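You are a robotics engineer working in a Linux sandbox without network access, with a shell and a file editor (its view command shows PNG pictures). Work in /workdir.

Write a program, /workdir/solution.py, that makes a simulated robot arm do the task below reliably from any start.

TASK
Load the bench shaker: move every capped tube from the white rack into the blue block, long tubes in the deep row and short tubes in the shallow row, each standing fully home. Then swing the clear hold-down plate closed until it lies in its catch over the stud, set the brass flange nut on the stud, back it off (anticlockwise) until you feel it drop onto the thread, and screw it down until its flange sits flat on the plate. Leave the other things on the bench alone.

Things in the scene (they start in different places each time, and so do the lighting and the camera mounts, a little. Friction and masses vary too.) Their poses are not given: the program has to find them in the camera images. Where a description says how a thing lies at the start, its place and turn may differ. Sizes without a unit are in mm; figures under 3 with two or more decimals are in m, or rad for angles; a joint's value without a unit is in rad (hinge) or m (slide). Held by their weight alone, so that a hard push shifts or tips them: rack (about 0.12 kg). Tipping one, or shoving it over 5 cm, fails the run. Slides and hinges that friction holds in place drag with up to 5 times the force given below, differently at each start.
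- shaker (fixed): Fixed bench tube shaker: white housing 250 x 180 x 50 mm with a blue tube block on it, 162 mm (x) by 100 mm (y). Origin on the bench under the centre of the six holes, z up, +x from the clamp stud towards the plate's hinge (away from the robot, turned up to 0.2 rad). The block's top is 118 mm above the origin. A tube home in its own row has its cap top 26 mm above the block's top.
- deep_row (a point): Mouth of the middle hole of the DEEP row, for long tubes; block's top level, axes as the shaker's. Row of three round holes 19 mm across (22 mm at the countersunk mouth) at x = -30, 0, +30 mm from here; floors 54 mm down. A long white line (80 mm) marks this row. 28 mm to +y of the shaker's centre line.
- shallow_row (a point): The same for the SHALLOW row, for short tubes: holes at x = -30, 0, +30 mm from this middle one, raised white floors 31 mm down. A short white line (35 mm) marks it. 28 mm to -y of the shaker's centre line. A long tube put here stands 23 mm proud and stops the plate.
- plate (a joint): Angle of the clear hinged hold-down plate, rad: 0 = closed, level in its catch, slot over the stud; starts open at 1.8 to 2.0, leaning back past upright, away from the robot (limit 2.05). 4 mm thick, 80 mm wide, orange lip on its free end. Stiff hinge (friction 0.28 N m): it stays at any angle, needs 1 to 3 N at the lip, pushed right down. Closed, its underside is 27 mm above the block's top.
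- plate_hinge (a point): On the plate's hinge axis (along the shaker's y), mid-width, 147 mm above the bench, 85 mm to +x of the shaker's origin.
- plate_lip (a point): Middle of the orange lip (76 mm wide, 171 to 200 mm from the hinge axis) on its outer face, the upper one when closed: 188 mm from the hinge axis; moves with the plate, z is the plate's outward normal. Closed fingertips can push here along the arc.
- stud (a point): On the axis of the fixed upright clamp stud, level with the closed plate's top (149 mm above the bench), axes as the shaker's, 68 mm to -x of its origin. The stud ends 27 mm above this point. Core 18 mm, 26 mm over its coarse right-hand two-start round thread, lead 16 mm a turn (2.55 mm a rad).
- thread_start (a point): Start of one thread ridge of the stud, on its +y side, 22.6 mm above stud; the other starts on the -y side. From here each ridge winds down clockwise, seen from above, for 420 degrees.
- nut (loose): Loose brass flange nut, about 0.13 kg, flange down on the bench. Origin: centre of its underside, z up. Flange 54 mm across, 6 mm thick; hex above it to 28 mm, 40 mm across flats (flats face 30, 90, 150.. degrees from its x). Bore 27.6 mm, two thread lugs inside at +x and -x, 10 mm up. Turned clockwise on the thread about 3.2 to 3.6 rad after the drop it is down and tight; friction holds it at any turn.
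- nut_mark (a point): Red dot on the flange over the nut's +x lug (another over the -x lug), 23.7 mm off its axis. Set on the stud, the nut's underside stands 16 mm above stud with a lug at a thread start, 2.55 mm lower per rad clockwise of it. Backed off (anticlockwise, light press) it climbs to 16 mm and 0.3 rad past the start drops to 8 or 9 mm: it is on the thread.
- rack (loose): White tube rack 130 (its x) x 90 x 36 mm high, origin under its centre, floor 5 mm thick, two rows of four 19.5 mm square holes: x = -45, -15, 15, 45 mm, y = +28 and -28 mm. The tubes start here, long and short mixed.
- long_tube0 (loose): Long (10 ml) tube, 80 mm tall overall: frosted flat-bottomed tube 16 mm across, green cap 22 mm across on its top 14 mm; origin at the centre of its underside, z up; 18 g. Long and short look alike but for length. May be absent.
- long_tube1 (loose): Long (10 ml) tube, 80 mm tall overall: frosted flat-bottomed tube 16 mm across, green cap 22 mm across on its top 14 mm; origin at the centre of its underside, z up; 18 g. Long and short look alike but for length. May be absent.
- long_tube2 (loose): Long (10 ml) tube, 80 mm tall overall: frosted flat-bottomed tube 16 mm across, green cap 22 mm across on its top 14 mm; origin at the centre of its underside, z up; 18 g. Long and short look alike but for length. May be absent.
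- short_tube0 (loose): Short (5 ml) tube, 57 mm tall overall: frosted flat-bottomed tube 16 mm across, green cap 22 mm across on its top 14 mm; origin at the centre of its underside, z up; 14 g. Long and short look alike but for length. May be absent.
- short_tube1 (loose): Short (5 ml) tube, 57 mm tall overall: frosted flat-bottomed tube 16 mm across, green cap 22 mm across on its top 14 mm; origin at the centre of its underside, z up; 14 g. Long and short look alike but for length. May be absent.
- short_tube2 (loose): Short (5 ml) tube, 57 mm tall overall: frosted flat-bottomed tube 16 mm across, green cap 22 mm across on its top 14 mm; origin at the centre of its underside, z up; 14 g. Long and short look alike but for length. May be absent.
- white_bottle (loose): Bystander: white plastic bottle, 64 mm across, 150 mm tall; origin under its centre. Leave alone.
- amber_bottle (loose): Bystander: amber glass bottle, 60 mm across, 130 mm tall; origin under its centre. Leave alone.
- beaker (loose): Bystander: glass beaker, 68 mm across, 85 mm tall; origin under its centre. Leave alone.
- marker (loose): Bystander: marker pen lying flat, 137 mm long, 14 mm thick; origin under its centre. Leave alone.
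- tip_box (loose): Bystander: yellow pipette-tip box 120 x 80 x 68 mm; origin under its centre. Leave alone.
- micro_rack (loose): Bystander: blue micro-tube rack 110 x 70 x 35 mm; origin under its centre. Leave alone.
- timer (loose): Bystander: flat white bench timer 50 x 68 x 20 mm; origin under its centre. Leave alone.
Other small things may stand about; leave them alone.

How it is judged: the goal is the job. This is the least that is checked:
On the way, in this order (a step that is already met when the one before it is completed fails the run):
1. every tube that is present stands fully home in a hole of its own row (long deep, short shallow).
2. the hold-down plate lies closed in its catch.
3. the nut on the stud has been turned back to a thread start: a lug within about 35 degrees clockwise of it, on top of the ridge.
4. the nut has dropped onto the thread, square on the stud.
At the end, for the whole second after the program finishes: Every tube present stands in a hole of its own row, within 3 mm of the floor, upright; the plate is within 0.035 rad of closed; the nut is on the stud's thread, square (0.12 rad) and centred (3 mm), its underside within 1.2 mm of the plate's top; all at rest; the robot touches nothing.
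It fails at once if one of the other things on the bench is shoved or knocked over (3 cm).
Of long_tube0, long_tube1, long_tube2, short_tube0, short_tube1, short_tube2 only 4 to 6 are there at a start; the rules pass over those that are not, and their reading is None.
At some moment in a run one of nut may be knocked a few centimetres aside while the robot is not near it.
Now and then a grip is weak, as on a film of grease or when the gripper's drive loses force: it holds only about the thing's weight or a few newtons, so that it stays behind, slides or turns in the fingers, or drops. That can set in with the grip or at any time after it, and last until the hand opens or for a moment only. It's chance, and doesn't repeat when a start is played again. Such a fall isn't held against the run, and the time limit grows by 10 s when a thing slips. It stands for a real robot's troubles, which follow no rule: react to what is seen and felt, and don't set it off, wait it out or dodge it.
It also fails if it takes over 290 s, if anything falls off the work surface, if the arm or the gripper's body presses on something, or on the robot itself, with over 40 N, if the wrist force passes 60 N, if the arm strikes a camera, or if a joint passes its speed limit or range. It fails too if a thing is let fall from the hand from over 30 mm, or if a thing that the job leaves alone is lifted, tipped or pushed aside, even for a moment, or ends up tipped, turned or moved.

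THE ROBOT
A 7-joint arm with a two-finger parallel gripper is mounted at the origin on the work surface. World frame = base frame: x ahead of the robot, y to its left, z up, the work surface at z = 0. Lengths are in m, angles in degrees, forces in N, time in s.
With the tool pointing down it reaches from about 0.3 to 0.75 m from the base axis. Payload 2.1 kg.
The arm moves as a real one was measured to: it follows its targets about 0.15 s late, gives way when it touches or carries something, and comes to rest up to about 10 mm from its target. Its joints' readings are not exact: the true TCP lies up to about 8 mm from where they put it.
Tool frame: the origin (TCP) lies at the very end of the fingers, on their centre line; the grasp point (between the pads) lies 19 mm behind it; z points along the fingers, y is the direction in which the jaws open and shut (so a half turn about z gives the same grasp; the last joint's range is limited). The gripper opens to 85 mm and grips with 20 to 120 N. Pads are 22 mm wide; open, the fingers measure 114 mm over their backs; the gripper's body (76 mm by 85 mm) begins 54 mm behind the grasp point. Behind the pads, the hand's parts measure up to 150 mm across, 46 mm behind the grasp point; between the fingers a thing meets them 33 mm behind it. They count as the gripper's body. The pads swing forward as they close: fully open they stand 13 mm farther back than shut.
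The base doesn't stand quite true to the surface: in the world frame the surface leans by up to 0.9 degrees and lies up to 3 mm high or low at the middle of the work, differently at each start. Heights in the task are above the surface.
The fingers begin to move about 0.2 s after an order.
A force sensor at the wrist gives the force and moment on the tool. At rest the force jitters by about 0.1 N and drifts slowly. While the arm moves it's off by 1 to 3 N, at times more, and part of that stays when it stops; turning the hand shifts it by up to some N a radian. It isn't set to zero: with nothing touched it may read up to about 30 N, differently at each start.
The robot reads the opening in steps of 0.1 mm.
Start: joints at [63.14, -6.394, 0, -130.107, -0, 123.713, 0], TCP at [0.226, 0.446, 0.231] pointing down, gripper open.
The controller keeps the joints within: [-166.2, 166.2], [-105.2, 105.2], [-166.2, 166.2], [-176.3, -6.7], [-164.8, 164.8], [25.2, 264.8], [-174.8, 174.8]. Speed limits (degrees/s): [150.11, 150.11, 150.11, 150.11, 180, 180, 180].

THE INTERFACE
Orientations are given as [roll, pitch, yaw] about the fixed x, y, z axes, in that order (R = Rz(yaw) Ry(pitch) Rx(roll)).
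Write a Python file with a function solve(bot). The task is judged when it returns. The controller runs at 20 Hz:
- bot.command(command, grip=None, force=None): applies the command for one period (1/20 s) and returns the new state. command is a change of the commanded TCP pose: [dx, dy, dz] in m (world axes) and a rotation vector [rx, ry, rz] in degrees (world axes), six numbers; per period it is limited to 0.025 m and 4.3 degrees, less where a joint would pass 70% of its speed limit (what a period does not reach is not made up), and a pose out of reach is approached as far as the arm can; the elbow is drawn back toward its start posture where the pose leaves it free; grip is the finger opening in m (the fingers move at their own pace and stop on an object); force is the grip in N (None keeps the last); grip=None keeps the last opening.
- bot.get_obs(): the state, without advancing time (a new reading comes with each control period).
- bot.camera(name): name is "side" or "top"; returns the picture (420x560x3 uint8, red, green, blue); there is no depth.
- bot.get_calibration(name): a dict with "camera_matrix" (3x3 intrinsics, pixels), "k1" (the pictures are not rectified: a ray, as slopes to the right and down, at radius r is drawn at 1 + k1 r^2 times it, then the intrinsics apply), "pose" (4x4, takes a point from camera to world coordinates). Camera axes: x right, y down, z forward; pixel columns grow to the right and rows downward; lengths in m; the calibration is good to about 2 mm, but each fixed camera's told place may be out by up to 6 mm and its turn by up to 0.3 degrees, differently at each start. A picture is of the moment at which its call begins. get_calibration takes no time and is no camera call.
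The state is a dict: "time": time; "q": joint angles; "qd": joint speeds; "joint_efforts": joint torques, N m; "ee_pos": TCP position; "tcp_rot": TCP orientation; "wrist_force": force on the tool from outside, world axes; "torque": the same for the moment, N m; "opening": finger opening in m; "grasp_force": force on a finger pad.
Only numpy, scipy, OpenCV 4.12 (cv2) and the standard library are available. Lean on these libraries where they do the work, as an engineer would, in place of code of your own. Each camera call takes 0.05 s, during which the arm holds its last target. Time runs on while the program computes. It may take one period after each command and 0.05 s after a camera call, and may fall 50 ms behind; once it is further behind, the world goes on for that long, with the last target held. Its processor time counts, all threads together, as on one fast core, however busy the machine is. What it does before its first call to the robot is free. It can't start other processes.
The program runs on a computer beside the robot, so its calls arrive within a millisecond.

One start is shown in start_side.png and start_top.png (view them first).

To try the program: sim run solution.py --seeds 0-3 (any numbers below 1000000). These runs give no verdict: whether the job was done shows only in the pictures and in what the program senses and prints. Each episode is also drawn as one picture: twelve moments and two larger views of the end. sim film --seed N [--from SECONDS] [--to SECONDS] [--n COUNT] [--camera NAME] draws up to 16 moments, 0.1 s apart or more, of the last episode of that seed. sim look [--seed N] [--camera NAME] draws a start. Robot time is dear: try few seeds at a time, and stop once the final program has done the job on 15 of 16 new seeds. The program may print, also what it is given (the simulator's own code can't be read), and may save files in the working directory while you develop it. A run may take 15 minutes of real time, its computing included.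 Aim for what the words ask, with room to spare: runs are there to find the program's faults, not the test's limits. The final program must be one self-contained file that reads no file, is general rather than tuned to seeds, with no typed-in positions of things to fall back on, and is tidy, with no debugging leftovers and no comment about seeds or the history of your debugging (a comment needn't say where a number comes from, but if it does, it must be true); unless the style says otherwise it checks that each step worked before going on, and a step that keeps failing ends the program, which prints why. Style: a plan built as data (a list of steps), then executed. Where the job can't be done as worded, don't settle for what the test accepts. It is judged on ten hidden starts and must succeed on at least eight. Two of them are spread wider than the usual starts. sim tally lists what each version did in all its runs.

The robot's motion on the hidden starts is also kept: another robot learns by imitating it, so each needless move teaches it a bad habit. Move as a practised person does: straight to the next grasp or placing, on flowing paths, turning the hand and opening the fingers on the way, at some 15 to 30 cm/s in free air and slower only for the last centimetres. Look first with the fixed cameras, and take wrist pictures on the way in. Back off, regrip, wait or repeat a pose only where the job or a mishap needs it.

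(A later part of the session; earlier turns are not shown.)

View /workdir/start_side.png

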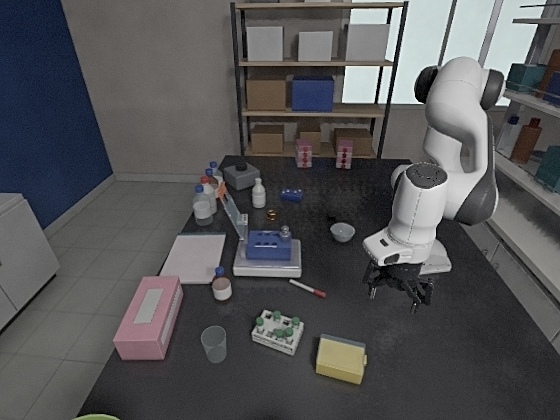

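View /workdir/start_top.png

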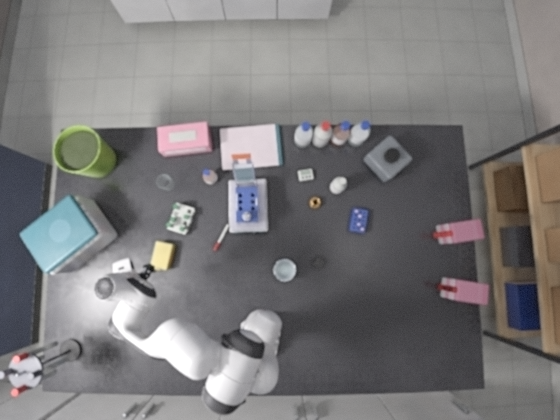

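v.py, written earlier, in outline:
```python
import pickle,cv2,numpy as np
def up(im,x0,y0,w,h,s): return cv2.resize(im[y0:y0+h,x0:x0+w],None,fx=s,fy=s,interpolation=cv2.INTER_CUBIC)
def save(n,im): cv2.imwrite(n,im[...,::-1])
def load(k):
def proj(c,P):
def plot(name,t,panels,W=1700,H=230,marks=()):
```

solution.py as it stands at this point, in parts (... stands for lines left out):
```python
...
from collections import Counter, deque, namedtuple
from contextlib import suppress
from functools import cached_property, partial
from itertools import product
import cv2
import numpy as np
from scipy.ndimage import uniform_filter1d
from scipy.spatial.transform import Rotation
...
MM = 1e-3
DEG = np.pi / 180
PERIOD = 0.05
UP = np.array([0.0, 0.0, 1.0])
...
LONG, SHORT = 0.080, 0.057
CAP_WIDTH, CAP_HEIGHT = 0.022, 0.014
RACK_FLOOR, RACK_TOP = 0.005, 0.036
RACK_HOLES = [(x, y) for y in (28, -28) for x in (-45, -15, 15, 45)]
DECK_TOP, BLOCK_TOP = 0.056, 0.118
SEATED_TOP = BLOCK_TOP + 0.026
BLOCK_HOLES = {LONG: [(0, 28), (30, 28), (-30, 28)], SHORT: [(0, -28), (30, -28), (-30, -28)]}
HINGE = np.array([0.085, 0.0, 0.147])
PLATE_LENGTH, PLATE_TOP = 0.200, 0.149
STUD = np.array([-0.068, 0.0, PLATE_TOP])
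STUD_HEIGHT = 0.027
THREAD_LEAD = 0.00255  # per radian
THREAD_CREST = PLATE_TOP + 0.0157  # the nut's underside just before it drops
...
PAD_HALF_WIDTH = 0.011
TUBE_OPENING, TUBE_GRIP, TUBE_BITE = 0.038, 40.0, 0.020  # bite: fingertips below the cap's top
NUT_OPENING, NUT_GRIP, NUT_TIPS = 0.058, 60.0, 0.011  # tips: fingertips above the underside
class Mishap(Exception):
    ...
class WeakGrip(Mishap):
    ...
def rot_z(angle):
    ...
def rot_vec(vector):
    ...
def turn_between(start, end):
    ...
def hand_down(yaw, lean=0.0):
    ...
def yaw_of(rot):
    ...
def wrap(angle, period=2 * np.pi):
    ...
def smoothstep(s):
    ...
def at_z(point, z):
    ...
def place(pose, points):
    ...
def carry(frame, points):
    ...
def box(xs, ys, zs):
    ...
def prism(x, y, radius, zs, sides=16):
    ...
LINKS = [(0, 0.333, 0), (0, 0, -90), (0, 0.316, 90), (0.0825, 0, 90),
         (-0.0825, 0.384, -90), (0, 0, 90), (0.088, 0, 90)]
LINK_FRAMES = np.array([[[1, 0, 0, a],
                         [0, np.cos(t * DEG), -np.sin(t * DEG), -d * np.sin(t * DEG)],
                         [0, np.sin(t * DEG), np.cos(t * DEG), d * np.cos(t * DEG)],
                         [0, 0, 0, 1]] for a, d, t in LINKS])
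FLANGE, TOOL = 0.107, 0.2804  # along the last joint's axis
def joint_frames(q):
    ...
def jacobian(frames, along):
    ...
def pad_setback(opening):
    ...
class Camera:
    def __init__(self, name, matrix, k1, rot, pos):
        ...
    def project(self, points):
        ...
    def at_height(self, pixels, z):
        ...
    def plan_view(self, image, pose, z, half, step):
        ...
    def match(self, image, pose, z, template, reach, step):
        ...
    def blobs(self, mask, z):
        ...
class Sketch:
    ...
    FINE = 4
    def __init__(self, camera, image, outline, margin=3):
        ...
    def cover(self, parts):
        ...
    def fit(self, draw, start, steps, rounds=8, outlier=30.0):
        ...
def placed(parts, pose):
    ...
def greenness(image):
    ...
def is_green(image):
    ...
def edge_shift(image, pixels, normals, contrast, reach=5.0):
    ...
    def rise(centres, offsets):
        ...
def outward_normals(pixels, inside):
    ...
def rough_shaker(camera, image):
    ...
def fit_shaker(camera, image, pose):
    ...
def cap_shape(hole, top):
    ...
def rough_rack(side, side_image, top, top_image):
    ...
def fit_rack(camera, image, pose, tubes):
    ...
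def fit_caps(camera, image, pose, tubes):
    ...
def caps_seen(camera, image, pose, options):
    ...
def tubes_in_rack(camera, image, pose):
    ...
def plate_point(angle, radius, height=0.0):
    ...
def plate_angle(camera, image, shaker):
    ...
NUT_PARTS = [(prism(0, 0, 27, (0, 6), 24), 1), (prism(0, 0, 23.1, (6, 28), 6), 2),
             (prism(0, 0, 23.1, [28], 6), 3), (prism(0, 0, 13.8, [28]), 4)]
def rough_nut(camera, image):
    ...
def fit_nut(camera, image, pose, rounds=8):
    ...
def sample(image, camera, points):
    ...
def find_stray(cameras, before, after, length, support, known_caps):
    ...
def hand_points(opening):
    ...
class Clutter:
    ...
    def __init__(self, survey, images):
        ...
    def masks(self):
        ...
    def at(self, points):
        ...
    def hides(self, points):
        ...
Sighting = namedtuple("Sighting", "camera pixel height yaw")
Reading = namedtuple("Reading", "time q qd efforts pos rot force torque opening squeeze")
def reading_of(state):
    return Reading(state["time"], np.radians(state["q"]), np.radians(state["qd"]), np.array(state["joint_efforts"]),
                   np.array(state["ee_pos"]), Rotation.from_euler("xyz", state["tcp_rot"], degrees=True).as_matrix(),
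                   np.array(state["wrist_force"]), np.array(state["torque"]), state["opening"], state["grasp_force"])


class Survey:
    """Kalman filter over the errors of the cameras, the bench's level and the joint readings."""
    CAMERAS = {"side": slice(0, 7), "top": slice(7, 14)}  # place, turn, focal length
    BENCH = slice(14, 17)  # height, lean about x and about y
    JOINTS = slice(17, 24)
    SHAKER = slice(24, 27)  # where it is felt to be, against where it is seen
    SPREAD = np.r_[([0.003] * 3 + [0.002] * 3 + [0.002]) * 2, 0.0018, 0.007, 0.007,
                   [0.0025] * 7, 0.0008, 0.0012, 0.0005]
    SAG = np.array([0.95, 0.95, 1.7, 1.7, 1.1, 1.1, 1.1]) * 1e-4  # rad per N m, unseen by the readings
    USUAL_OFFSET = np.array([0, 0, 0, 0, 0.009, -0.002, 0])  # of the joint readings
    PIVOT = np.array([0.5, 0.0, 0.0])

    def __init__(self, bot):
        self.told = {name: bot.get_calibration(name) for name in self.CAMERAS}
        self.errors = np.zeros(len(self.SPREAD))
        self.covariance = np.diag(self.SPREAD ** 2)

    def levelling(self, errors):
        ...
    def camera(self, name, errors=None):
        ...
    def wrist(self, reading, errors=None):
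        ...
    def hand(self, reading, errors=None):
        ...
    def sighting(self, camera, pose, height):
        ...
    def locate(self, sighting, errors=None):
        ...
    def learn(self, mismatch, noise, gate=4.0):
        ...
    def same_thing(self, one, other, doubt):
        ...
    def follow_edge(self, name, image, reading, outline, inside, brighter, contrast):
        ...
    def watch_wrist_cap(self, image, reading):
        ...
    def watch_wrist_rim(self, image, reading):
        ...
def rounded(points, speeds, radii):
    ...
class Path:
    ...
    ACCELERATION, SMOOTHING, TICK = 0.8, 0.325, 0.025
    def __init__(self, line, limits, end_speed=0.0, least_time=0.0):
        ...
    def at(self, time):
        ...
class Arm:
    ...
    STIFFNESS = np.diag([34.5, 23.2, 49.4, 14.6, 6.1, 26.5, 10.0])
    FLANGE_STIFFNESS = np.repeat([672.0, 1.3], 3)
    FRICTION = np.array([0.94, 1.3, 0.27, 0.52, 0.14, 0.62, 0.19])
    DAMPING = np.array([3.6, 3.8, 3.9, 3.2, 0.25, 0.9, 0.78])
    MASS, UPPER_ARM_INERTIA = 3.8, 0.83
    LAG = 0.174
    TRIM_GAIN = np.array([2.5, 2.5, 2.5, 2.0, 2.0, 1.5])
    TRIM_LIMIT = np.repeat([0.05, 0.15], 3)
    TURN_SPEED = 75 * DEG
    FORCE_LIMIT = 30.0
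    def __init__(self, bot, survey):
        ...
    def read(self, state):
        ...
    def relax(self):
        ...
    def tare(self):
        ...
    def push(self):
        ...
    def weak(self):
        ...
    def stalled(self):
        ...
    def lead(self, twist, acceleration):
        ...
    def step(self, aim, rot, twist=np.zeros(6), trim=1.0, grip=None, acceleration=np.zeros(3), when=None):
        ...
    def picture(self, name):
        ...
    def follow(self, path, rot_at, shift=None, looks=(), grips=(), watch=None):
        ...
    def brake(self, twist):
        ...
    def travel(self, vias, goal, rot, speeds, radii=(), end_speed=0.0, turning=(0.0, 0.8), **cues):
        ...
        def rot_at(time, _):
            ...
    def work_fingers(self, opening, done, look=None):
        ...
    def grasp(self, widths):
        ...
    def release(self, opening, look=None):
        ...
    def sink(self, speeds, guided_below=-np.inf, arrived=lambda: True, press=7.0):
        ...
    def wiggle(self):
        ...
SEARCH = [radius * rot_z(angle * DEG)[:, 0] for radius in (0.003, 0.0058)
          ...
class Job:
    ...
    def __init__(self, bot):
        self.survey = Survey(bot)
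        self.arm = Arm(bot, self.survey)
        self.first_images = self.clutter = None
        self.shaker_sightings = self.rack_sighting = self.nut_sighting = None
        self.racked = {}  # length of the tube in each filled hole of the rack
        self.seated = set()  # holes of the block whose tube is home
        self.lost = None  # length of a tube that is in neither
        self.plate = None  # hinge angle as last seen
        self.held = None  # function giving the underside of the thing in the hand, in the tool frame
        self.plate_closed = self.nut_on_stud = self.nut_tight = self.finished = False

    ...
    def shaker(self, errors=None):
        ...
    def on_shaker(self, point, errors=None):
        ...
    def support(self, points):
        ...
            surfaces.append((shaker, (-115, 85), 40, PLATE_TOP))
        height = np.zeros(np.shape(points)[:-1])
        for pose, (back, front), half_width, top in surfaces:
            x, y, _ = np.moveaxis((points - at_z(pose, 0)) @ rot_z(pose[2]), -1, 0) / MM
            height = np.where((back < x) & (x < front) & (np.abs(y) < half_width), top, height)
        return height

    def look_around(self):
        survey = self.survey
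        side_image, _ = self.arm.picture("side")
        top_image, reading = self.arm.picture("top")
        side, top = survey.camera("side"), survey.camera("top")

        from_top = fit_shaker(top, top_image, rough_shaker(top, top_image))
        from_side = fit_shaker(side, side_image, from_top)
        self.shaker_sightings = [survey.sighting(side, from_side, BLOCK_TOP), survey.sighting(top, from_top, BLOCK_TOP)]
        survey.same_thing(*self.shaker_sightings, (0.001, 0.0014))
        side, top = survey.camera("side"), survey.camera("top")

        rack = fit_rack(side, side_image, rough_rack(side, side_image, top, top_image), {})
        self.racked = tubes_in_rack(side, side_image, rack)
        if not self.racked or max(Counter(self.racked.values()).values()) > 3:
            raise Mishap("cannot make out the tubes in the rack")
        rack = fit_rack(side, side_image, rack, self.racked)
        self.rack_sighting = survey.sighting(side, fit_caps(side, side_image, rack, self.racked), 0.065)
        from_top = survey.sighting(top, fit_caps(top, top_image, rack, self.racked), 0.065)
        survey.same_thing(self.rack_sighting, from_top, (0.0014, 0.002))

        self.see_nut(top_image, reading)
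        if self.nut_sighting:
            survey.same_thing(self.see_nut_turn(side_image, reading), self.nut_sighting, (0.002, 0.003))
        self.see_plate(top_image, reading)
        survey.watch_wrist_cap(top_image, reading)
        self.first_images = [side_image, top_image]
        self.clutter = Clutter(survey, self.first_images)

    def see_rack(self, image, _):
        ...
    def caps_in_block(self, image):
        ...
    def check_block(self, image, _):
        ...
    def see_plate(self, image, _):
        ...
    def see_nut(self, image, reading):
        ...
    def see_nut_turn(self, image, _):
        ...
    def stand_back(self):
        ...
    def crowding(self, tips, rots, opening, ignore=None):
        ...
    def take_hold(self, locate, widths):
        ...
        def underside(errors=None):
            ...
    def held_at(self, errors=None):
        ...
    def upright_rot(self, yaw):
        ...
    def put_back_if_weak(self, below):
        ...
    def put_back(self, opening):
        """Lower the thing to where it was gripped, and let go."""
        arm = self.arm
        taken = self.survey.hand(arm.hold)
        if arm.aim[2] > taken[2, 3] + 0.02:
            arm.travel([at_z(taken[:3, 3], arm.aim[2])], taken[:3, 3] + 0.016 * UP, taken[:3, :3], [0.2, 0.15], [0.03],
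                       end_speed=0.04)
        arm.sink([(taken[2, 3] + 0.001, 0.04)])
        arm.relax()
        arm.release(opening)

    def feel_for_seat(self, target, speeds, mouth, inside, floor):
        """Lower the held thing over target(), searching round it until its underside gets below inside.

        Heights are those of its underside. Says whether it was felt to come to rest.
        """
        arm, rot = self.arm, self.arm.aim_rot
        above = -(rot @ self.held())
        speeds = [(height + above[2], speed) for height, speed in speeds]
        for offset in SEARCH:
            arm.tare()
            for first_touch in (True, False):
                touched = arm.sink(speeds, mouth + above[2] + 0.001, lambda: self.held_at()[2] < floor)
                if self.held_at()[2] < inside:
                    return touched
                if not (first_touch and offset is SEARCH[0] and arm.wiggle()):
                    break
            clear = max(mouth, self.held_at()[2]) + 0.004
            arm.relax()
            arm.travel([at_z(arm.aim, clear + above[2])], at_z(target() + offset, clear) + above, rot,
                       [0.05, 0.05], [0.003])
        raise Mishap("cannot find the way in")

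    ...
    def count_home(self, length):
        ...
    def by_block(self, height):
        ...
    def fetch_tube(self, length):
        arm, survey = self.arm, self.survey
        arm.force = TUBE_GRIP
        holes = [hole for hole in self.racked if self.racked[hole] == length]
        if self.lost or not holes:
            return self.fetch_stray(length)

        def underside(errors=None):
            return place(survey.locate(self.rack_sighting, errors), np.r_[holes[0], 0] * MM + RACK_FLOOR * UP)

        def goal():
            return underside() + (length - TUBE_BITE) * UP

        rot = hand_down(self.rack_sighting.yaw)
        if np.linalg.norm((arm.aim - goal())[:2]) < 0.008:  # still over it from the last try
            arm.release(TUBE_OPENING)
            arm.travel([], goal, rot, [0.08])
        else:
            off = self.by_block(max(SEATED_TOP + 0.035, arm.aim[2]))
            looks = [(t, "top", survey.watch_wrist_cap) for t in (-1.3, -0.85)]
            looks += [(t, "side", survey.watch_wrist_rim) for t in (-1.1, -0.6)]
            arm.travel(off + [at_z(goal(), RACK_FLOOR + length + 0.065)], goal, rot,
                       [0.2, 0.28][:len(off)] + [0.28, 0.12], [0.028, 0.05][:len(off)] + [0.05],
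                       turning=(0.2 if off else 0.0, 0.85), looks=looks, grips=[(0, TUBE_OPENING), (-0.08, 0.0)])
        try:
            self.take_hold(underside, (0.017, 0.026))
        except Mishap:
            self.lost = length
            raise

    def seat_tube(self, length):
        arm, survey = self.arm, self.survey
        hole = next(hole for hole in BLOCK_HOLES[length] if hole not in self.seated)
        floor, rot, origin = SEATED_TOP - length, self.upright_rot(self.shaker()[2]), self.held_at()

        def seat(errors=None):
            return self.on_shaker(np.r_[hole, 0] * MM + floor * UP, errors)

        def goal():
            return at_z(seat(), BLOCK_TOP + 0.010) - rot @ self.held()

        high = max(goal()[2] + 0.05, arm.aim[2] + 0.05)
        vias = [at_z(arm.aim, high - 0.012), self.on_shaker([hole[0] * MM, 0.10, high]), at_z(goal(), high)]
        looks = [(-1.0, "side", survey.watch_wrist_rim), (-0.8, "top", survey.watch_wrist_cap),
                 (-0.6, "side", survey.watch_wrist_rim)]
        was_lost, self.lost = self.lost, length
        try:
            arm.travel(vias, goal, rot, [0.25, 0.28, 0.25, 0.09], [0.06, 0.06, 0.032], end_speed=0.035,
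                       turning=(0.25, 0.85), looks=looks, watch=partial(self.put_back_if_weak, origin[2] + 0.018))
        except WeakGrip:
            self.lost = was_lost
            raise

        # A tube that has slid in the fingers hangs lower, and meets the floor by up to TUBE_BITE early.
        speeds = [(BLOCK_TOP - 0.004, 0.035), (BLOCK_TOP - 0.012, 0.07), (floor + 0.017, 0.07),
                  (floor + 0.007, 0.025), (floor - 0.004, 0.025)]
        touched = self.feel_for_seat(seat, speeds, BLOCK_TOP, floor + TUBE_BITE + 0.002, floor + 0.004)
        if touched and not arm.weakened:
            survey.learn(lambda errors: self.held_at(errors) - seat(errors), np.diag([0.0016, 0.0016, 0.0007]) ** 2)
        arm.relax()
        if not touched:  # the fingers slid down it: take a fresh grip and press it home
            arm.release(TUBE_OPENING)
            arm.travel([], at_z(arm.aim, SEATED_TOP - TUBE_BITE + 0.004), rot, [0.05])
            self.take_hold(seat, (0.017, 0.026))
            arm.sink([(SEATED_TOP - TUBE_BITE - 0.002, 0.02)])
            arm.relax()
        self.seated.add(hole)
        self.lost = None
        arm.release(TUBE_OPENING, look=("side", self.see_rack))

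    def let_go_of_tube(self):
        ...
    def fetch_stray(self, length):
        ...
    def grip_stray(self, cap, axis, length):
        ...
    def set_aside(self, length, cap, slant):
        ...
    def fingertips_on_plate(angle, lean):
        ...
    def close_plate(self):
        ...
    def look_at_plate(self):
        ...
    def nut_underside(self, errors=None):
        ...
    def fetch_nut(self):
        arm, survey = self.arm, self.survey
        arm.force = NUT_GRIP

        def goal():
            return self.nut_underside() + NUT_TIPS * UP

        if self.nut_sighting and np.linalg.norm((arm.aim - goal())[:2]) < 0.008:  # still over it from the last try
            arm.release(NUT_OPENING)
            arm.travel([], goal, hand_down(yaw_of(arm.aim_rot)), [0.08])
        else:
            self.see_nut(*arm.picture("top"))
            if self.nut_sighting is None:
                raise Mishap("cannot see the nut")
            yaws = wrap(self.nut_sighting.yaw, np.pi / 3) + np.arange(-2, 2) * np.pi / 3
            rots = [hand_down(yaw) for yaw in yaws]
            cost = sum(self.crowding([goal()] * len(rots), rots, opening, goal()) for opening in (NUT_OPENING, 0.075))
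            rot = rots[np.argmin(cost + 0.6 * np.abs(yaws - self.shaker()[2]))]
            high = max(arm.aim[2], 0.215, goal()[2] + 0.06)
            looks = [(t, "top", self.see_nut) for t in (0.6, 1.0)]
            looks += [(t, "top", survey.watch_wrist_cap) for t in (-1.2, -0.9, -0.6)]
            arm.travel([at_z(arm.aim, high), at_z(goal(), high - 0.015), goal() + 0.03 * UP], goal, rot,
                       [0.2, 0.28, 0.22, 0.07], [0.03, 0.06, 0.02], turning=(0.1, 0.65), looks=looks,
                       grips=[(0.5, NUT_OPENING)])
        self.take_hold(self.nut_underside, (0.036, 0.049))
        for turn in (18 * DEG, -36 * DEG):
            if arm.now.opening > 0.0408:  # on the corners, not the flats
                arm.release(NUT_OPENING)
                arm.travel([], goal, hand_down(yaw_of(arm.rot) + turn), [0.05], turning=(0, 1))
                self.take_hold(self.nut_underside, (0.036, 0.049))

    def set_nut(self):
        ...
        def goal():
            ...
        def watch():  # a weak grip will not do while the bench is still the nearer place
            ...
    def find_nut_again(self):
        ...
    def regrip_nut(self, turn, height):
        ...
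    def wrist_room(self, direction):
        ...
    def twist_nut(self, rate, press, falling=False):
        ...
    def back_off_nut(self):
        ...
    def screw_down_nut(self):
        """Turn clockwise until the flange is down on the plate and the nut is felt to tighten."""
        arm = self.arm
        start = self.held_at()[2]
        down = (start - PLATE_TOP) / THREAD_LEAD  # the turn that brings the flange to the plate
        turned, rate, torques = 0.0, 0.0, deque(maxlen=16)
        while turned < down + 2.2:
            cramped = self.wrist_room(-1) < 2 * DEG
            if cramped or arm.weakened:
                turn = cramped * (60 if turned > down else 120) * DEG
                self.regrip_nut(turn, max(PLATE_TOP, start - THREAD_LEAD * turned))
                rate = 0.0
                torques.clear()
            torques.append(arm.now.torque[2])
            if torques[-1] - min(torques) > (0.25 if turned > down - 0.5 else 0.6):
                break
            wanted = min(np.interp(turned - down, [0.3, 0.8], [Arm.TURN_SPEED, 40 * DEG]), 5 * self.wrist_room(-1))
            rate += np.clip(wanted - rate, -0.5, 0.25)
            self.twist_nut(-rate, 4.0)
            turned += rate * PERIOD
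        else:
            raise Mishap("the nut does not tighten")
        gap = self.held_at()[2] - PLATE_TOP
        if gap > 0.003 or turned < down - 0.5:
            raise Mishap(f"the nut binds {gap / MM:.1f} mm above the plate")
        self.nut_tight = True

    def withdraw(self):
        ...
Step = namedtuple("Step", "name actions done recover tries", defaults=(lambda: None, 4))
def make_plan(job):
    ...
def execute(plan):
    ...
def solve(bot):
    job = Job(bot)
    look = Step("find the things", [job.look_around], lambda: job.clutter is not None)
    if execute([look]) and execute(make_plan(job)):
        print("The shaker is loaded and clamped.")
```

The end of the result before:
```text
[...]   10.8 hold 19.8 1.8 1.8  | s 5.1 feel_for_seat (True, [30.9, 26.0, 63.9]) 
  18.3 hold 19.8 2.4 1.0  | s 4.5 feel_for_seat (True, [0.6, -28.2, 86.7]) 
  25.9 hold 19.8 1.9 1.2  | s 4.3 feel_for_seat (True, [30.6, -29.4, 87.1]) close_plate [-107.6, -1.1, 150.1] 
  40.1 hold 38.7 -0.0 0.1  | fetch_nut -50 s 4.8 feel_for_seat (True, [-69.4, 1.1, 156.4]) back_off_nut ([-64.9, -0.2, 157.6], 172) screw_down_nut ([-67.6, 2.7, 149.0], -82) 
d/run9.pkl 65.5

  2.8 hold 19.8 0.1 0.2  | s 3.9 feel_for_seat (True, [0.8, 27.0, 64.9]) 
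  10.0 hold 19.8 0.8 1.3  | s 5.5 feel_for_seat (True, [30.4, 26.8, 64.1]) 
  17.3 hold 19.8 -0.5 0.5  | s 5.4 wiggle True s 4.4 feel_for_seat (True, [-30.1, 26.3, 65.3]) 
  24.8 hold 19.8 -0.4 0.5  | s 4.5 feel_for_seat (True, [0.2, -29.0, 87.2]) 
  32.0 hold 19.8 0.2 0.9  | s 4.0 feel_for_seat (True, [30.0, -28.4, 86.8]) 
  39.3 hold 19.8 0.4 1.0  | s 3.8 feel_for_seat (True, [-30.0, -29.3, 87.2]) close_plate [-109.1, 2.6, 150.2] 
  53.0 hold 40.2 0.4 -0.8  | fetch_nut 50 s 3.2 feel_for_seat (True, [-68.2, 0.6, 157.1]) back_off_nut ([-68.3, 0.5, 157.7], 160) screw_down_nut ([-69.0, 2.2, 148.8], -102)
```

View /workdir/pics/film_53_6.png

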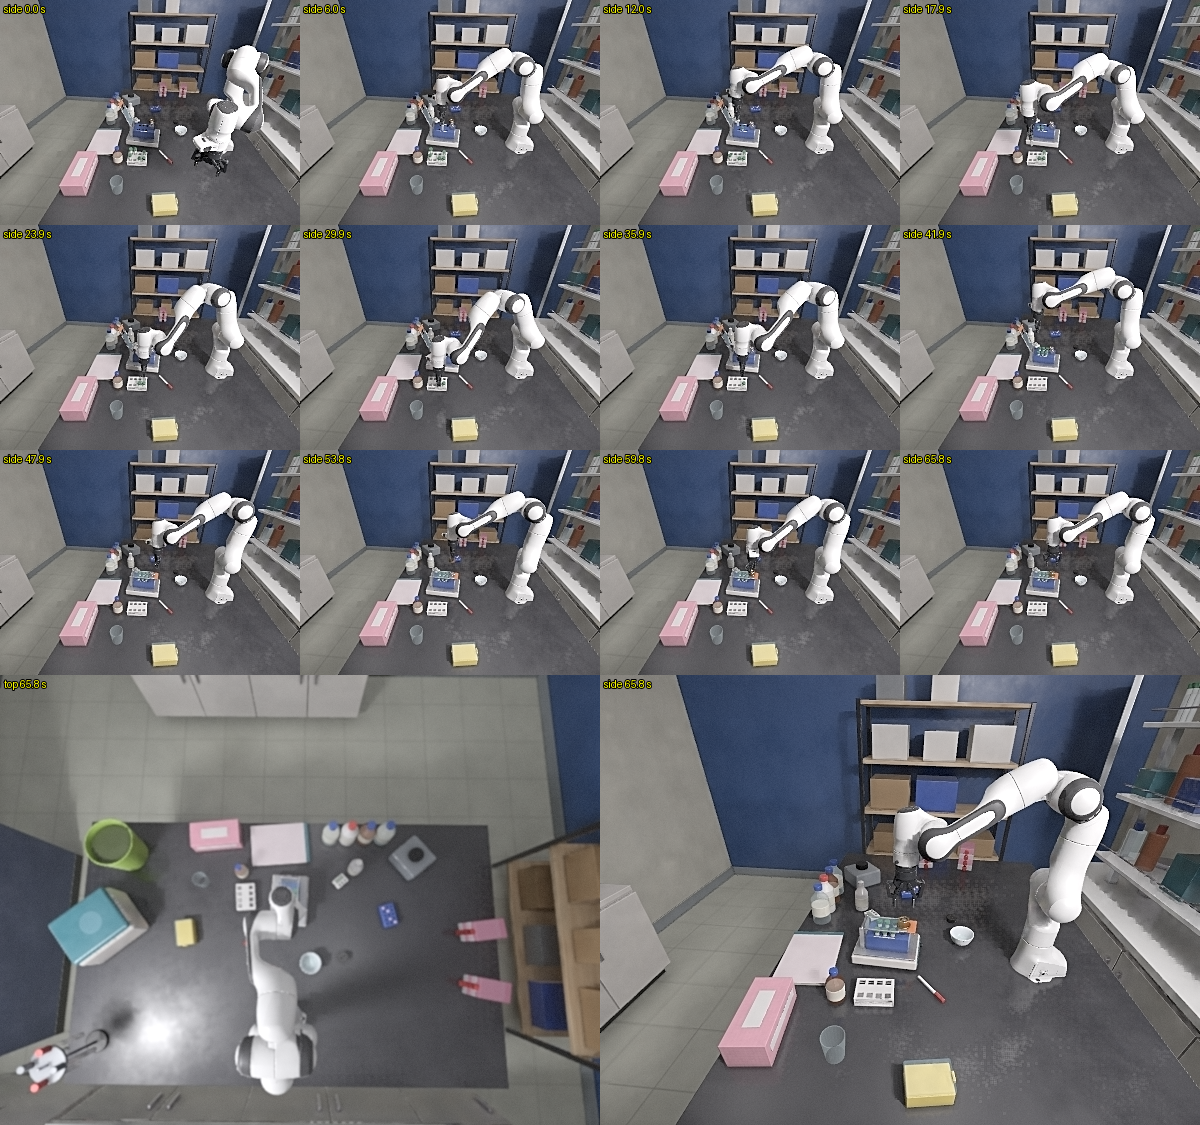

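```bash
cd /workdir && cat > t16.py <<'E'
from v import *
import sys
for s in sys.argv[1:]:
    D=pickle.load(open(f'd/run{s}.pkl','rb')); L=D['L']; N=D['N']
    t=np.array([l['time'] for l in L]); P=np.array([l['pos'] for l in L]); A=np.array([l['aim'] for l in L]); F=np.array([l['wrist_force']-l['zero'] for l in L])
    print('seed',s)
    for n in N:
        if n[0]=='feel_for_seat':
            i=np.searchsorted(t,n[1]); j=np.searchsorted(t,n[2]); g=A[i]
            out=[]
            for dz in (0,-.006,-.010,-.014,-.022,-.03):
                k=i+np.argmax(P[i:j+1,2]<g[2]+dz) if (P[i:j+1,2]<g[2]+dz).any() else None
                if k: out.append('%5.1f %5.1f (%4.1f %4.1f %4.1f)'%(*((P[k]-g)[:2]*1e3),*F[k]))
            print('  ',' | '.join(out),'| end %.1f %.1f'%tuple((P[min(j,len(P)-1)]-g)[:2]*1e3), np.round(F[j],1))
E
python3 t16.py 5 6 7 8 9 10
```

```text
seed 5
     1.6  -1.8 ( 0.2 -0.2  0.5) |   1.3  -1.0 ( 0.5 -0.3  0.2) |   0.8  -0.7 ( 0.6 -0.6  0.2) |   1.1  -2.3 ( 0.3 -0.7  0.3) |  -0.6  -3.5 ( 0.2 -0.0  0.4) |  -0.3  -2.2 ( 0.0 -0.0  1.2) | end 1.3 -2.8 [-1.8 -0.2  6.7]
     1.9   0.5 ( 0.2  0.3  0.3) |   1.2   1.2 ( 0.0  0.4  0.2) |   0.6   0.5 (-0.2  0.8  0.2) |   0.2  -0.4 (-0.2  0.7  0.3) |  -0.3  -0.5 ( 0.2  0.7  1.0) |  -0.5  -0.7 (-0.3  0.9  0.6) | end -0.2 -1.3 [-2.4  0.8  5.1]
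     2.1  -1.6 (-0.1  0.5 -0.5) |   1.3  -0.6 (-0.4  1.0 -0.3) |   0.7  -1.0 (-0.3  0.8  0.1) |  -0.2  -1.9 (-0.5  0.2  0.3) |  -0.4  -1.2 (-0.5  0.3 -0.0) |  -0.7  -1.0 (-0.6  0.8 -0.7) | end 0.2 -1.3 [-1.3  0.6  4.6]
     2.6  -1.0 ( 0.2  0.5 -0.5) |   1.6   0.1 (-0.3  0.2  0.2) |   1.0  -0.4 (-1.0  0.9  5.0) |  -0.9   2.3 (-0.3 -0.6  0.5) |  -1.4   1.6 (-0.4  0.2 -0.8) |  -1.6   1.8 (-0.7 -0.2 -0.7) | end -1.3 1.5 [-3.3 -0.8  9.6]
    -0.2   0.2 (-0.0  0.4 -0.6) |   0.6   1.5 ( 0.2 -0.1 -0.3) |   0.9   1.7 ( 0.1 -0.4  0.4) |   0.1   1.3 (-0.5 -0.6  0.9) |  -1.8   1.1 (-0.9 -0.3  0.0) | end -1.8 1.1 [-3.5  0.4  8.8]
seed 6
    -0.1  -0.0 ( 0.2  0.2  0.6) |   0.3   0.2 (-0.1  0.1  0.5) |   0.7   0.1 (-0.4  0.4  0.8) |   1.2  -0.0 (-0.4 -0.0  5.4) |   0.2  -2.2 ( 0.3 -0.0  1.0) |   0.3  -2.2 (-0.0  0.9  0.8) | end 1.6 -2.1 [-0.3  0.8  3.6]
     0.1   1.8 (-0.1  0.4 -0.6) |   0.3   1.1 (-0.5  0.6 -0.5) |   0.5   0.3 (-0.3  0.8 -0.5) |   0.1  -0.5 ( 0.3  0.4 -0.8) |   0.0  -0.9 (-0.0  1.1 -0.6) |   0.0  -1.0 ( 0.0  0.3 -0.6) | end 0.5 -0.5 [-1.3  1.1  7.5]
    -0.1   1.3 ( 0.6  0.4 -0.3) |   0.2   0.5 ( 0.6  0.9 -0.0) |   0.6  -0.2 ( 0.7  0.8  0.3) |   0.2  -0.6 ( 1.2  0.6  0.1) |   0.6  -1.0 ( 1.2  1.6  1.7) |   0.6  -0.9 ( 0.9  1.1  0.5) | end 0.9 -0.2 [0.4 0.6 4.1]
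     1.3   0.5 ( 0.6  0.6 -0.2) |   1.0   0.2 ( 0.3  0.5  0.3) |   0.7   0.3 ( 0.2  0.4  0.1) |   0.0   0.4 ( 0.1  0.8  0.2) |  -0.1  -0.5 ( 0.3  0.5 -0.1) |  -0.6  -0.9 ( 0.3  0.6 -0.1) | end 0.5 -0.4 [0.  0.9 3.2]
     1.1   0.4 ( 0.5  1.5 -1.0) |   1.0   0.1 ( 0.4  1.0 -0.8) |   0.7  -0.0 ( 0.4  1.0 -0.3) |  -0.0   0.3 ( 0.2  0.7 -0.0) |  -0.1  -0.3 (-0.2  1.2  0.5) |  -0.2  -0.0 (-0.2  1.2 -0.6) | end 0.8 0.1 [-0.6  1.4  3.8]
     1.1   0.5 ( 0.3  0.0 -0.2) |   0.9   0.5 (-0.1 -0.1 -0.3) |   0.8   0.9 ( 0.0  0.2  0.1) |   0.1   0.0 ( 0.2  0.1 -0.4) |  -0.0   0.2 ( 0.0  0.7  1.1) |  -0.2   0.3 ( 0.3  0.9  0.1) | end 0.7 0.4 [-0.9  1.5  3.8]
     1.2  -0.0 (-0.2 -0.1 -0.3) |   0.7   0.5 (-0.1 -0.1  0.3) |   0.1   0.7 ( 0.2  0.1 -0.0) |  -0.2   1.0 (-0.5 -0.1  0.0) |  -0.8   1.8 (-0.8  1.0  0.2) | end -1.0 1.7 [-2.7  0.4  6.5]
seed 7
    -0.2  -0.1 ( 0.5  0.2 -0.2) |   0.2   0.1 ( 0.2  0.0 -0.5) |   0.7  -0.0 ( 0.2  0.6  0.1) |   0.3  -0.3 ( 0.1  0.2 -0.3) |   0.1  -0.4 (-0.3  0.3  0.8) |  -0.1  -0.6 (-0.7  0.2 -0.3) | end 0.7 -1.4 [ 0.4 -0.2  3.7]
     1.0   1.0 ( 0.5 -0.2  0.5) |   0.7   1.2 ( 0.1  0.0  0.5) |   0.4   1.3 (-0.6 -0.1  4.5) |   0.1  -0.2 (-0.2 -0.2  0.6) |  -0.2  -0.5 (-0.1  0.2  1.2) |  -0.4  -0.2 ( 0.4  0.1  0.5) | end 1.2 -1.0 [-0.3 -0.3  4.6]
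    -0.4   0.0 (-0.2  0.6 -0.2) |  -0.0   0.4 (-0.6  0.4  0.0) |   0.5   0.5 (-0.1  0.5  0.3) |   0.3  -0.6 (-0.3  0.2  0.5) |  -0.0  -0.7 (-0.5  0.4  0.9) |  -0.5  -0.7 (-0.8  0.9  0.1) | end 0.2 -0.5 [-2.1  0.1  5.9]
    -0.5   1.0 (-0.4  0.6 -0.3) |  -0.1   0.8 (-0.3  0.8 -0.1) |   0.4   0.4 (-0.1  0.6 -0.2) |   0.7   0.1 (-0.5 -0.1  0.9) |  -0.6  -0.1 (-0.4  0.7  0.5) |  -0.9  -0.4 (-0.4  0.7 -0.7) | end 0.2 -0.9 [-2.2  1.   5.9]
    -0.3   0.3 (-0.3  0.1 -0.4) |   0.1   0.5 (-0.0  0.6  0.1) |   0.6   0.7 ( 0.0  0.2  0.2) |   0.8  -0.3 (-1.4  0.3  6.5) |  -1.6  -0.6 ( 0.0  0.7 -0.1) |  -1.2  -0.7 ( 0.3  0.4 -0.7) | end -0.2 -0.3 [-1.8  1.   4.2]
     0.2   1.7 (-0.6 -0.4 -0.1) |   0.7   0.9 (-0.3 -0.5  0.2) |   0.3   0.5 (-0.4 -0.6  0.1) |  -1.3   0.3 (-1.7  1.1  1.9) | end -1.6 1.0 [-3.9  0.2  8. ]
seed 8
     1.2  -1.0 (-0.1  0.3 -0.4) |   1.2  -0.8 ( 0.5  0.3  0.2) |   0.9  -1.2 ( 0.1  0.1  0.2) |   0.2  -1.3 ( 0.8  0.8  0.4) |   0.3  -0.7 ( 1.2 -0.4  0.8) |   0.4  -0.8 ( 0.3 -0.6  0.9) | end 1.1 -0.6 [ 0.2 -0.3  3.8]
     1.2   0.4 ( 0.4 -0.2 -0.2) |   1.0   0.2 ( 0.0 -0.2 -0.0) |   0.6   0.3 ( 0.4 -0.3  0.2) |   0.1  -0.7 ( 0.3 -0.2  0.1) |   0.0  -1.1 ( 0.2  0.0 -0.2) |  -0.3  -0.7 ( 0.3  0.1 -0.3) | end 0.6 -0.7 [-1.1 -0.1  9. ]
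     0.4  -0.1 ( 0.3  0.4 -0.3) |   0.5  -0.9 ( 0.7 -0.1  0.2) |   0.5  -0.9 ( 0.5  0.3 -0.0) |   0.3  -1.6 ( 0.2  0.6  0.9) |   0.5  -1.7 ( 0.5  0.6  0.6) |   0.2  -1.7 ( 0.4  0.9  0.4) | end 0.7 -1.6 [-0.5  0.8  6.4]
     1.6  -0.9 ( 0.6  1.0  0.3) |   1.3  -0.7 ( 0.3  0.7  0.3) |   0.8  -0.5 (-0.1  1.0  0.5) |   0.2  -1.2 (-0.1  1.3  0.7) |  -0.2  -1.4 ( 0.7  0.8  0.5) |  -0.4  -1.3 ( 0.1  1.1  0.1) | end 0.7 -1.4 [-0.6  0.8  4.4]
     1.4  -1.1 ( 0.4  0.0 -0.0) |   1.2  -0.5 ( 0.3  0.0  0.7) |   0.6  -0.6 (-0.0 -0.2  0.7) |  -0.1  -1.2 ( 0.2  0.4  0.6) |  -0.2  -1.1 ( 0.0  0.6  0.9) |  -0.7  -1.0 ( 0.1  0.6 -0.0) | end 0.7 -1.0 [-0.8  0.4  4.2]
     0.1   1.2 ( 0.3 -0.0 -0.1) |   0.0   1.2 (-0.2  0.1  0.5) |  -0.0   1.4 ( 0.0 -0.2  0.5) |  -0.1   1.5 (-0.3 -0.2  0.0) |   0.5   1.3 (-2.0 -0.5  6.1) | end 0.5 1.3 [-2.  -0.5  6.1]
seed 9
     1.0  -0.2 (-0.1  0.2 -0.4) |   0.7  -0.5 ( 0.0  0.3 -0.1) |   0.4  -0.6 ( 0.2 -0.4 -0.2) |   0.0  -0.5 ( 0.1  0.3  0.1) |  -0.0  -0.5 ( 0.4  0.3  0.2) |  -0.4  -0.6 ( 0.3  0.2 -0.3) | end 0.5 -0.8 [-0.4  0.3  3.9]
     1.0   0.1 (-0.2 -0.3  0.3) |   0.6   0.2 ( 0.0 -0.1  0.6) |   0.1   0.3 (-0.6 -0.7  0.7) |  -0.1  -0.5 (-0.2 -0.6  0.8) |  -0.1  -0.9 (-0.6 -0.2  0.7) |  -0.3  -0.4 (-0.2  0.0  0.2) | end 0.2 -0.8 [-2.   0.2  5.5]
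     1.2   0.6 ( 0.4  0.0 -0.7) |   1.0  -0.9 ( 0.5  0.2 -0.2) |   0.8  -1.1 ( 0.2  0.4 -0.0) |   0.5  -0.8 ( 0.6  1.4  0.3) |  -1.1  -1.3 (-0.5  2.2  0.8) |  -0.8  -1.2 (-0.3  2.2  0.4) | end 0.2 -0.9 [-1.3  1.7  4.4]
     1.9  -0.7 (-0.3 -0.2  0.0) |   1.2  -0.7 (-0.4  0.5  0.2) |   0.4  -0.2 (-0.5  0.4 -0.1) |  -0.1  -0.5 (-0.6  0.1  0.5) |  -0.5  -1.5 (-0.4  0.2  0.5) |  -0.8  -1.4 (-0.2  0.2 -0.5) | end 0.0 -0.9 [-1.8  0.5  4.5]
     1.5  -0.8 (-0.2 -0.2 -0.7) |   0.8  -0.4 (-0.5  0.2 -0.0) |   0.3   0.1 (-0.5  0.2  0.0) |  -0.2  -0.4 (-1.0  0.3  0.2) |  -0.7  -1.0 (-0.1  0.4 -0.1) |  -0.8  -1.0 (-0.6  0.3 -0.4) | end -0.2 -0.3 [-2.2  0.1  4. ]
     1.9  -0.2 (-0.2  0.4 -0.3) |   1.0   0.3 (-0.1  0.6  0.0) |   0.5  -0.1 (-0.1  0.4  0.2) |  -0.3  -1.6 ( 0.1  0.5  0.2) |  -0.3  -1.4 (-0.6  0.8  0.6) |  -0.7  -1.3 (-0.2  1.2 -0.1) | end -0.1 -1.0 [-1.3  1.3  3.8]
     1.1   1.9 (-0.2 -0.7 -0.5) |   1.0   1.3 (-0.6 -0.7  0.2) |   0.3   1.2 (-0.5 -0.8 -0.0) |  -0.2   1.1 (-0.6 -1.1  0.1) |  -0.2   0.7 (-0.5 -0.5  0.2) | end -0.2 0.6 [-1.3 -0.9  3.2]
seed 10
     2.6  -0.2 ( 0.7  0.7 -0.0) |   1.9  -0.3 ( 0.1  0.8  0.3) |   0.8  -0.5 ( 0.3  0.6  0.6) |   1.5  -0.8 (-0.2 -0.1  8.0) |  -1.0  -2.5 ( 0.5  0.4  1.1) |  -0.7  -1.9 ( 0.8  1.0  0.5) | end 1.3 -2.2 [-0.2  0.3  4.7]
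     2.5   1.4 ( 0.4 -0.1  0.4) |   1.6   0.8 ( 0.1  0.1  0.4) |   0.5   0.0 ( 0.4 -0.4  0.2) |  -0.1  -0.1 (-0.2  0.3  0.3) |  -0.3  -0.9 ( 0.1 -0.3  0.5) |  -0.4  -1.2 ( 0.4 -0.3  0.1) | end 0.3 -1.4 [-0.1  0.1  5.1]
     1.2  -0.9 ( 0.1  0.4 -0.3) |   0.9  -0.1 ( 0.2  0.7 -0.2) |   0.7  -0.4 (-0.2  0.5 -0.0) |  -0.0  -0.6 ( 0.0  0.5 -0.5) |  -0.1  -0.2 ( 0.2 -0.3  0.2) |  -0.4  -0.2 (-0.4 -0.0 -0.5) | end 0.3 -0.2 [-1.4  0.3  4.5]
     1.5   0.1 (-0.1  0.2  0.4) |   1.2   0.9 ( 0.3  0.2  0.2) |   0.7   0.8 (-0.2  0.5  0.6) |  -0.2  -1.4 ( 0.0  0.3  0.9) |  -0.3  -1.0 (-0.5  0.5  0.9) |  -0.7  -1.2 (-0.5  1.2  0.4) | end 0.1 -1.1 [-0.6  0.5  4.3]
     0.2   0.6 ( 0.2 -0.8 -0.4) |   0.7   0.6 ( 0.2 -1.0 -0.1) |   0.3   0.8 ( 0.4 -0.9 -0.1) |  -0.1   0.9 (-1.1 -0.9  1.1) |  -1.4   1.0 (-0.6 -1.1  0.1) | end -1.3 1.3 [-2.6 -0.9  4.8]
```

```bash
cd /workdir && python3 - <<'E'
from v import *
D=pickle.load(open('d/run5.pkl','rb')); L=D['L']
g=[l for l in L if l['time']>23.7][0]['pos']
for l in L:
    if 23.5<l['time']<28.8 and round(l['time']*20)%2==0: print('%.2f'%l['time'],np.round((l['pos']-g)*1e3,1),np.round((l['aim']-g)*1e3,1),np.round(l['trim'][:3]*1e3,1),round(l['opening']*1e3,1),round(l['grasp_force'],1),np.round(l['wrist_force']-l['zero'],1))
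E
```

```text
23.60 [-0.2  0.9  0.7] [0.3 0.3 0.1] [1.8 1.3 0.6] 38.0 0.0 [-0.8  0.2 -0.3]
23.70 [-0.2  0.1 -0.1] [0.3 0.3 0.1] [1.8 1.3 0.6] 24.7 0.1 [-0.5  0.3 -0.1]
23.80 [0.1 0.1 0.1] [0.3 0.3 0.1] [1.8 1.3 0.6] 19.8 39.0 [-0.4  0.3  0.2]
23.90 [0.2 0.2 0.1] [0.2 0.1 0.7] [1.8 1.3 0.6] 19.8 39.0 [-0.5  0.2  0.9]
24.00 [0.2 0.4 0.1] [0.2 0.1 3.6] [1.8 1.3 0.7] 20.9 12.7 [-0.4  0.3 -0.4]
24.10 [0.3 0.9 0.6] [0.2 0.1 8.3] [1.8 1.1 0.8] 21.9 0.4 [-0.4  0.1 -0.9]
24.20 [1.  1.2 4.5] [0.2 0.1 4.3] [1.6 0.9 0.8] 21.9 0.3 [-1.   0.1  0.6]
24.30 [1.8 0.8 7.1] [0.2 0.1 0.3] [1.3 0.7 0.8] 21.9 0.3 [-0.1  0.6  0.6]
24.40 [ 1.4 -0.   5.6] [ 0.2  0.1 -3.7] [1.  0.7 0.8] 21.9 0.3 [-0.2  0.6  0.5]
24.50 [0.1 0.1 1.2] [ 0.2  0.1 -7.7] [1.  0.7 0.8] 21.9 0.2 [-0.3  0.3 -0.2]
24.60 [-0.6  0.4 -4.3] [-0.4  0.3 -1.5] [1.  0.7 0.8] 22.2 0.0 [0.7 0.7 0.8]
24.70 [ 1.6  1.1 -4.3] [-0.4  0.3 -1.5] [1.  0.7 0.8] 21.9 0.3 [-0.2  0.3  0.1]
24.80 [ 1.7  1.5 -4.2] [-0.4  0.3 -1.5] [1.  0.7 0.8] 35.2 0.0 [-0.3  0.3  0.1]
24.90 [ 1.5  1.9 -4.3] [-0.4  0.3 -1.5] [0.7 0.5 1.2] 38.0 0.0 [-0.3  0.2  0.1]
25.00 [ 1.4  2.  -4.3] [-0.2  0.3 -1. ] [0.3 0.1 1.9] 38.0 0.0 [-0.4  0.3 -0.2]
25.10 [ 1.6  1.8 -4.1] [ 0.1  0.3 -0.5] [-0.2 -0.3  2.5] 38.0 0.0 [-0.1  0.1 -0.2]
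25.20 [ 2.5  1.7 -2.4] [ 0.3  0.3 -0.1] [-0.8 -0.7  3. ] 38.0 0.0 [ 0.1  0.1 -0.1]
25.30 [ 3.5  1.7 -0.3] [0.3 0.3 0.1] [-1.6 -1.   3.1] 38.0 0.0 [-0.2  0.3  0.2]
25.40 [3.5 1.5 0.3] [0.3 0.3 0.1] [-1.6 -1.   3.1] 38.0 0.0 [-0.6  0.4 -0. ]
25.50 [3.3 1.2 0.1] [0.3 0.3 0.1] [-1.6 -1.   3.1] 38.0 0.0 [-0.3  0.3 -0.1]
25.60 [3.4 0.9 0.1] [0.3 0.3 0.1] [-1.6 -1.   3.1] 24.7 0.0 [-0.3  0.3 -0.2]
25.70 [3.4 1.1 0.2] [0.3 0.3 0.1] [-1.6 -1.   3.1] 19.8 39.0 [-0.5  0.3  1.1]
25.80 [3.3 1.1 0.2] [3.4 1.1 0.8] [-1.6 -1.   3.1] 19.8 39.0 [-0.3  0.5  1.2]
25.90 [3.3 1.  0.2] [3.4 1.1 3.7] [-1.6 -1.   3.1] 19.8 39.0 [-0.5  0.4 -0.8]
26.00 [3.2 0.7 1.4] [ 3.4  1.1 11.5] [-1.5 -0.9  3.1] 19.8 39.0 [-0.4  0.3 -1.1]
26.10 [2.8 0.5 6.9] [ 3.4  1.1 26.1] [-1.4 -0.8  2.8] 20.9 12.8 [-0.8  0.4 -0.9]
26.20 [ 2.5  0.6 17.8] [ 3.4  1.1 43.1] [-1.2 -0.6  2.2] 21.5 4.7 [-0.6  0.7 -0.6]
26.30 [ 1.9  0.6 33.8] [ 3.4  1.1 50.3] [-0.9 -0.5  1.5] 21.5 4.5 [-0.5  0.5  1.2]
26.40 [ 0.9  0.3 45.8] [ 3.4  1.1 49.8] [-0.3 -0.3  1.3] 21.5 4.5 [-0.6  0.2  0.7]
26.50 [ 1.6  0.6 49.1] [ 3.4  1.1 46.9] [ 0.2 -0.2  1.5] 21.5 4.5 [-0.1  0.6 -0.1]
26.60 [ 1.9 -0.1 48.8] [ 3.4  1.1 39.8] [0.5 0.1 1.7] 21.5 4.5 [-0.2  0.5  0.1]
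26.70 [ 2.5 -0.  45.5] [ 3.4  1.1 30.1] [0.8 0.4 1.7] 21.5 4.5 [-0.5  0.4  0. ]
26.80 [ 3.4  0.6 38.5] [ 3.4  1.1 20.7] [0.9 0.6 1.5] 21.5 4.5 [-1.  -0.2 -0.2]
26.90 [ 3.8  0.7 29.1] [ 3.4  1.1 14.9] [0.7 0.7 1.3] 21.5 4.5 [ 0.   0.5 -0.2]
27.00 [ 3.6  0.9 20.1] [ 3.4  1.1 10.9] [0.7 0.8 1.3] 21.5 4.5 [-0.1  0.6 -0.5]
27.10 [ 3.1  0.8 12.9] [3.4 1.1 6.9] [0.7 0.8 1.3] 21.5 4.5 [-0.2  0.2 -0.3]
27.20 [3.5 0.3 8.4] [3.4 1.1 2.9] [0.7 1.  1.3] 21.5 4.5 [-0.4  0.4  0.1]
27.30 [3.8 0.1 5.4] [ 3.4  1.1 -1.1] [0.6 1.3 1.3] 21.5 4.5 [-0.5  0.6 -0. ]
27.40 [3.6 0.7 2.5] [ 3.4  1.1 -5.1] [0.5 1.4 1.3] 21.5 4.5 [-0.3  0.3 -0.3]
27.50 [ 3.5  0.9 -1.2] [3.5 0.9 0.8] [0.5 1.4 1.3] 21.5 4.6 [ 0.2  0.5 -0.2]
27.60 [ 3.   0.6 -3.8] [3.5 0.9 0.8] [0.5 1.4 1.3] 21.5 4.5 [-0.4  0.2 -0. ]
27.70 [ 4.1  1.3 -2.7] [3.5 0.9 0.8] [0.5 1.4 1.3] 34.8 0.0 [-0.4  0.3  0.4]
27.80 [ 4.9  1.5 -2.1] [3.4 0.8 0.7] [0.3 1.3 1.6] 38.0 0.0 [-0.5  0.3 -0.1]
27.90 [ 5.1  1.2 -2. ] [2.7 0.7 0.6] [-0.1  1.2  2.3] 38.0 0.0 [-0.3  0.5 -0.1]
28.00 [ 5.   1.5 -2. ] [1.7 0.5 0.4] [-0.5  1.1  3. ] 38.0 0.0 [-0.1  0.3  0.2]
28.10 [ 3.9  2.  -1.9] [0.7 0.3 0.2] [-0.9  0.8  3.7] 38.0 0.0 [-0.4  0.3 -0.2]
28.20 [ 3.1  1.8 -1. ] [0.3 0.3 0.1] [-1.3  0.5  4.1] 38.0 0.0 [-0.1  0.5 -0.1]
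28.30 [2.8 2.1 0.6] [0.3 0.3 0.1] [-1.5  0.3  4.1] 38.0 0.0 [-0.4  0.4  0.1]
28.40 [2.5 2.1 1.4] [0.3 0.3 0.1] [-1.5  0.3  4.1] 38.0 0.0 [-0.1  0.3 -0.3]
28.50 [2.4 1.6 1.3] [0.3 0.3 0.1] [-1.5  0.3  4.1] 32.1 0.0 [-0.3  0.3 -0.2]
28.60 [2.6 1.3 1.3] [0.3 0.3 0.1] [-1.5  0.3  4.1] 20.0 39.1 [-0.4  0.4  0.2]
28.70 [2.6 1.4 1.5] [2.6 1.4 1.6] [-1.5  0.3  4.1] 19.8 39.0 [-0.6  0.4  1. ]
```

```bash
cd /workdir && cp solution.py sol_v2.py && python3 - <<'E'
s=open('solution.py').read()
def rep(a,b,n=1):
    global s
    assert s.count(a)==n,(a,s.count(a)); s=s.replace(a,b)
rep("""        self.errors = np.zeros(len(self.SPREAD))
""","""        self.errors = np.zeros(len(self.SPREAD))
        self.errors[self.SHAKER] = self.USUAL_FELT
""")
rep("""  # of the joint readings
""","""  # of the joint readings
    USUAL_FELT = (0.0, -0.001, 0.0)
""")
rep("arm.sink([(taken[2, 3] + 0.001, 0.04)])","arm.sink([(taken[2, 3] + 0.002, 0.015), (taken[2, 3] + 0.012, 0.04)])")
rep("""            arm.release(TUBE_OPENING)
            arm.travel([], goal, rot, [0.08])
""","""            self.come_again(goal, rot, TUBE_OPENING)
""")
rep("""            arm.release(NUT_OPENING)
            arm.travel([], goal, hand_down(yaw_of(arm.aim_rot)), [0.08])
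""","""            self.come_again(goal, hand_down(yaw_of(arm.aim_rot)), NUT_OPENING)
""")
rep("""    def feel_for_seat(""","""    def come_again(self, goal, rot, opening):
        \"\"\"Centre the open hand on the thing once more. Joint friction spoils very short moves, so back off a little.\"\"\"
        self.arm.release(opening)
        self.arm.travel([goal() + 0.025 * UP], goal, rot, [0.1, 0.07], [0.01])

    def feel_for_seat(""")
rep("""        self.lost = None
        arm.release(TUBE_OPENING, look""","""        self.lost = self.held = None
        arm.release(TUBE_OPENING, look""")
rep("(0.25 if turned > down - 0.5 else 0.6)","(0.25 if turned > down + 0.2 else 0.6)")
open('solution.py','w').write(s)
E
python3 - <<'E'
from v import *
import glob
for s in range(1,11):
    D=pickle.load(open(f'd/run{s}.pkl','rb')); L=D['L']; N=D['N']
    la=[n for n in N if n[0]=='look_around'][0][4]
    fn=[n for n in N if n[0]=='fetch_nut']
    print(s,'shaker',la[2],'nut',la[3],'rack',[n[4][1] for n in N if n[0]=='see_rack'][:1], 'grasp',[np.round([l for l in L if l['time']>=f[2]-.01][0]['pos']*1e3) for f in fn])
E
```

```text
1 shaker [569.5, -32.4, 175.7] nut [503.8, -340.8, 499.0] rack [[464.0, 403.4, 23.9]] grasp []
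2 shaker [559.3, -9.9, -160.0] nut [443.4, -401.7, -319.5] rack [[574.2, 173.4, -532.8]] grasp []
3 shaker [546.9, -18.4, 30.0] nut [390.4, -309.7, -194.0] rack [[417.3, 393.3, 28.7]] grasp []
4 shaker [581.1, 13.3, -159.5] nut [477.0, -216.5, 198.0] rack [[517.6, 295.7, 151.7]] grasp []
5 shaker [495.8, -18.6, 104.2] nut [396.0, -384.6, -52.9] rack [[532.1, 228.7, -89.2]] grasp [array([ 460., -403.,   11.])]
6 shaker [568.2, -5.5, -49.2] nut [515.1, -246.6, -431.7] rack [[580.6, 213.8, 62.6]] grasp [array([ 516., -207.,   12.])]
7 shaker [554.4, 56.4, -103.9] nut [433.2, -291.9, -358.0] rack [[482.6, 258.6, -41.6]] grasp [array([ 381., -276.,   11.])]
8 shaker [551.6, -7.1, -5.7] nut [446.3, -171.9, -25.3] rack [[554.6, 279.9, -173.3]] grasp [array([ 469., -135.,   12.])]
9 shaker [581.4, -8.5, 116.0] nut [444.1, -261.2, -58.7] rack [[531.7, 293.5, -204.6]] grasp [array([ 410., -298.,   12.])]
10 shaker [581.7, -17.4, -137.7] nut [539.7, -376.4, 271.6] rack [[425.9, 242.7, -286.8]] grasp [array([ 541., -376.,   11.])]
```

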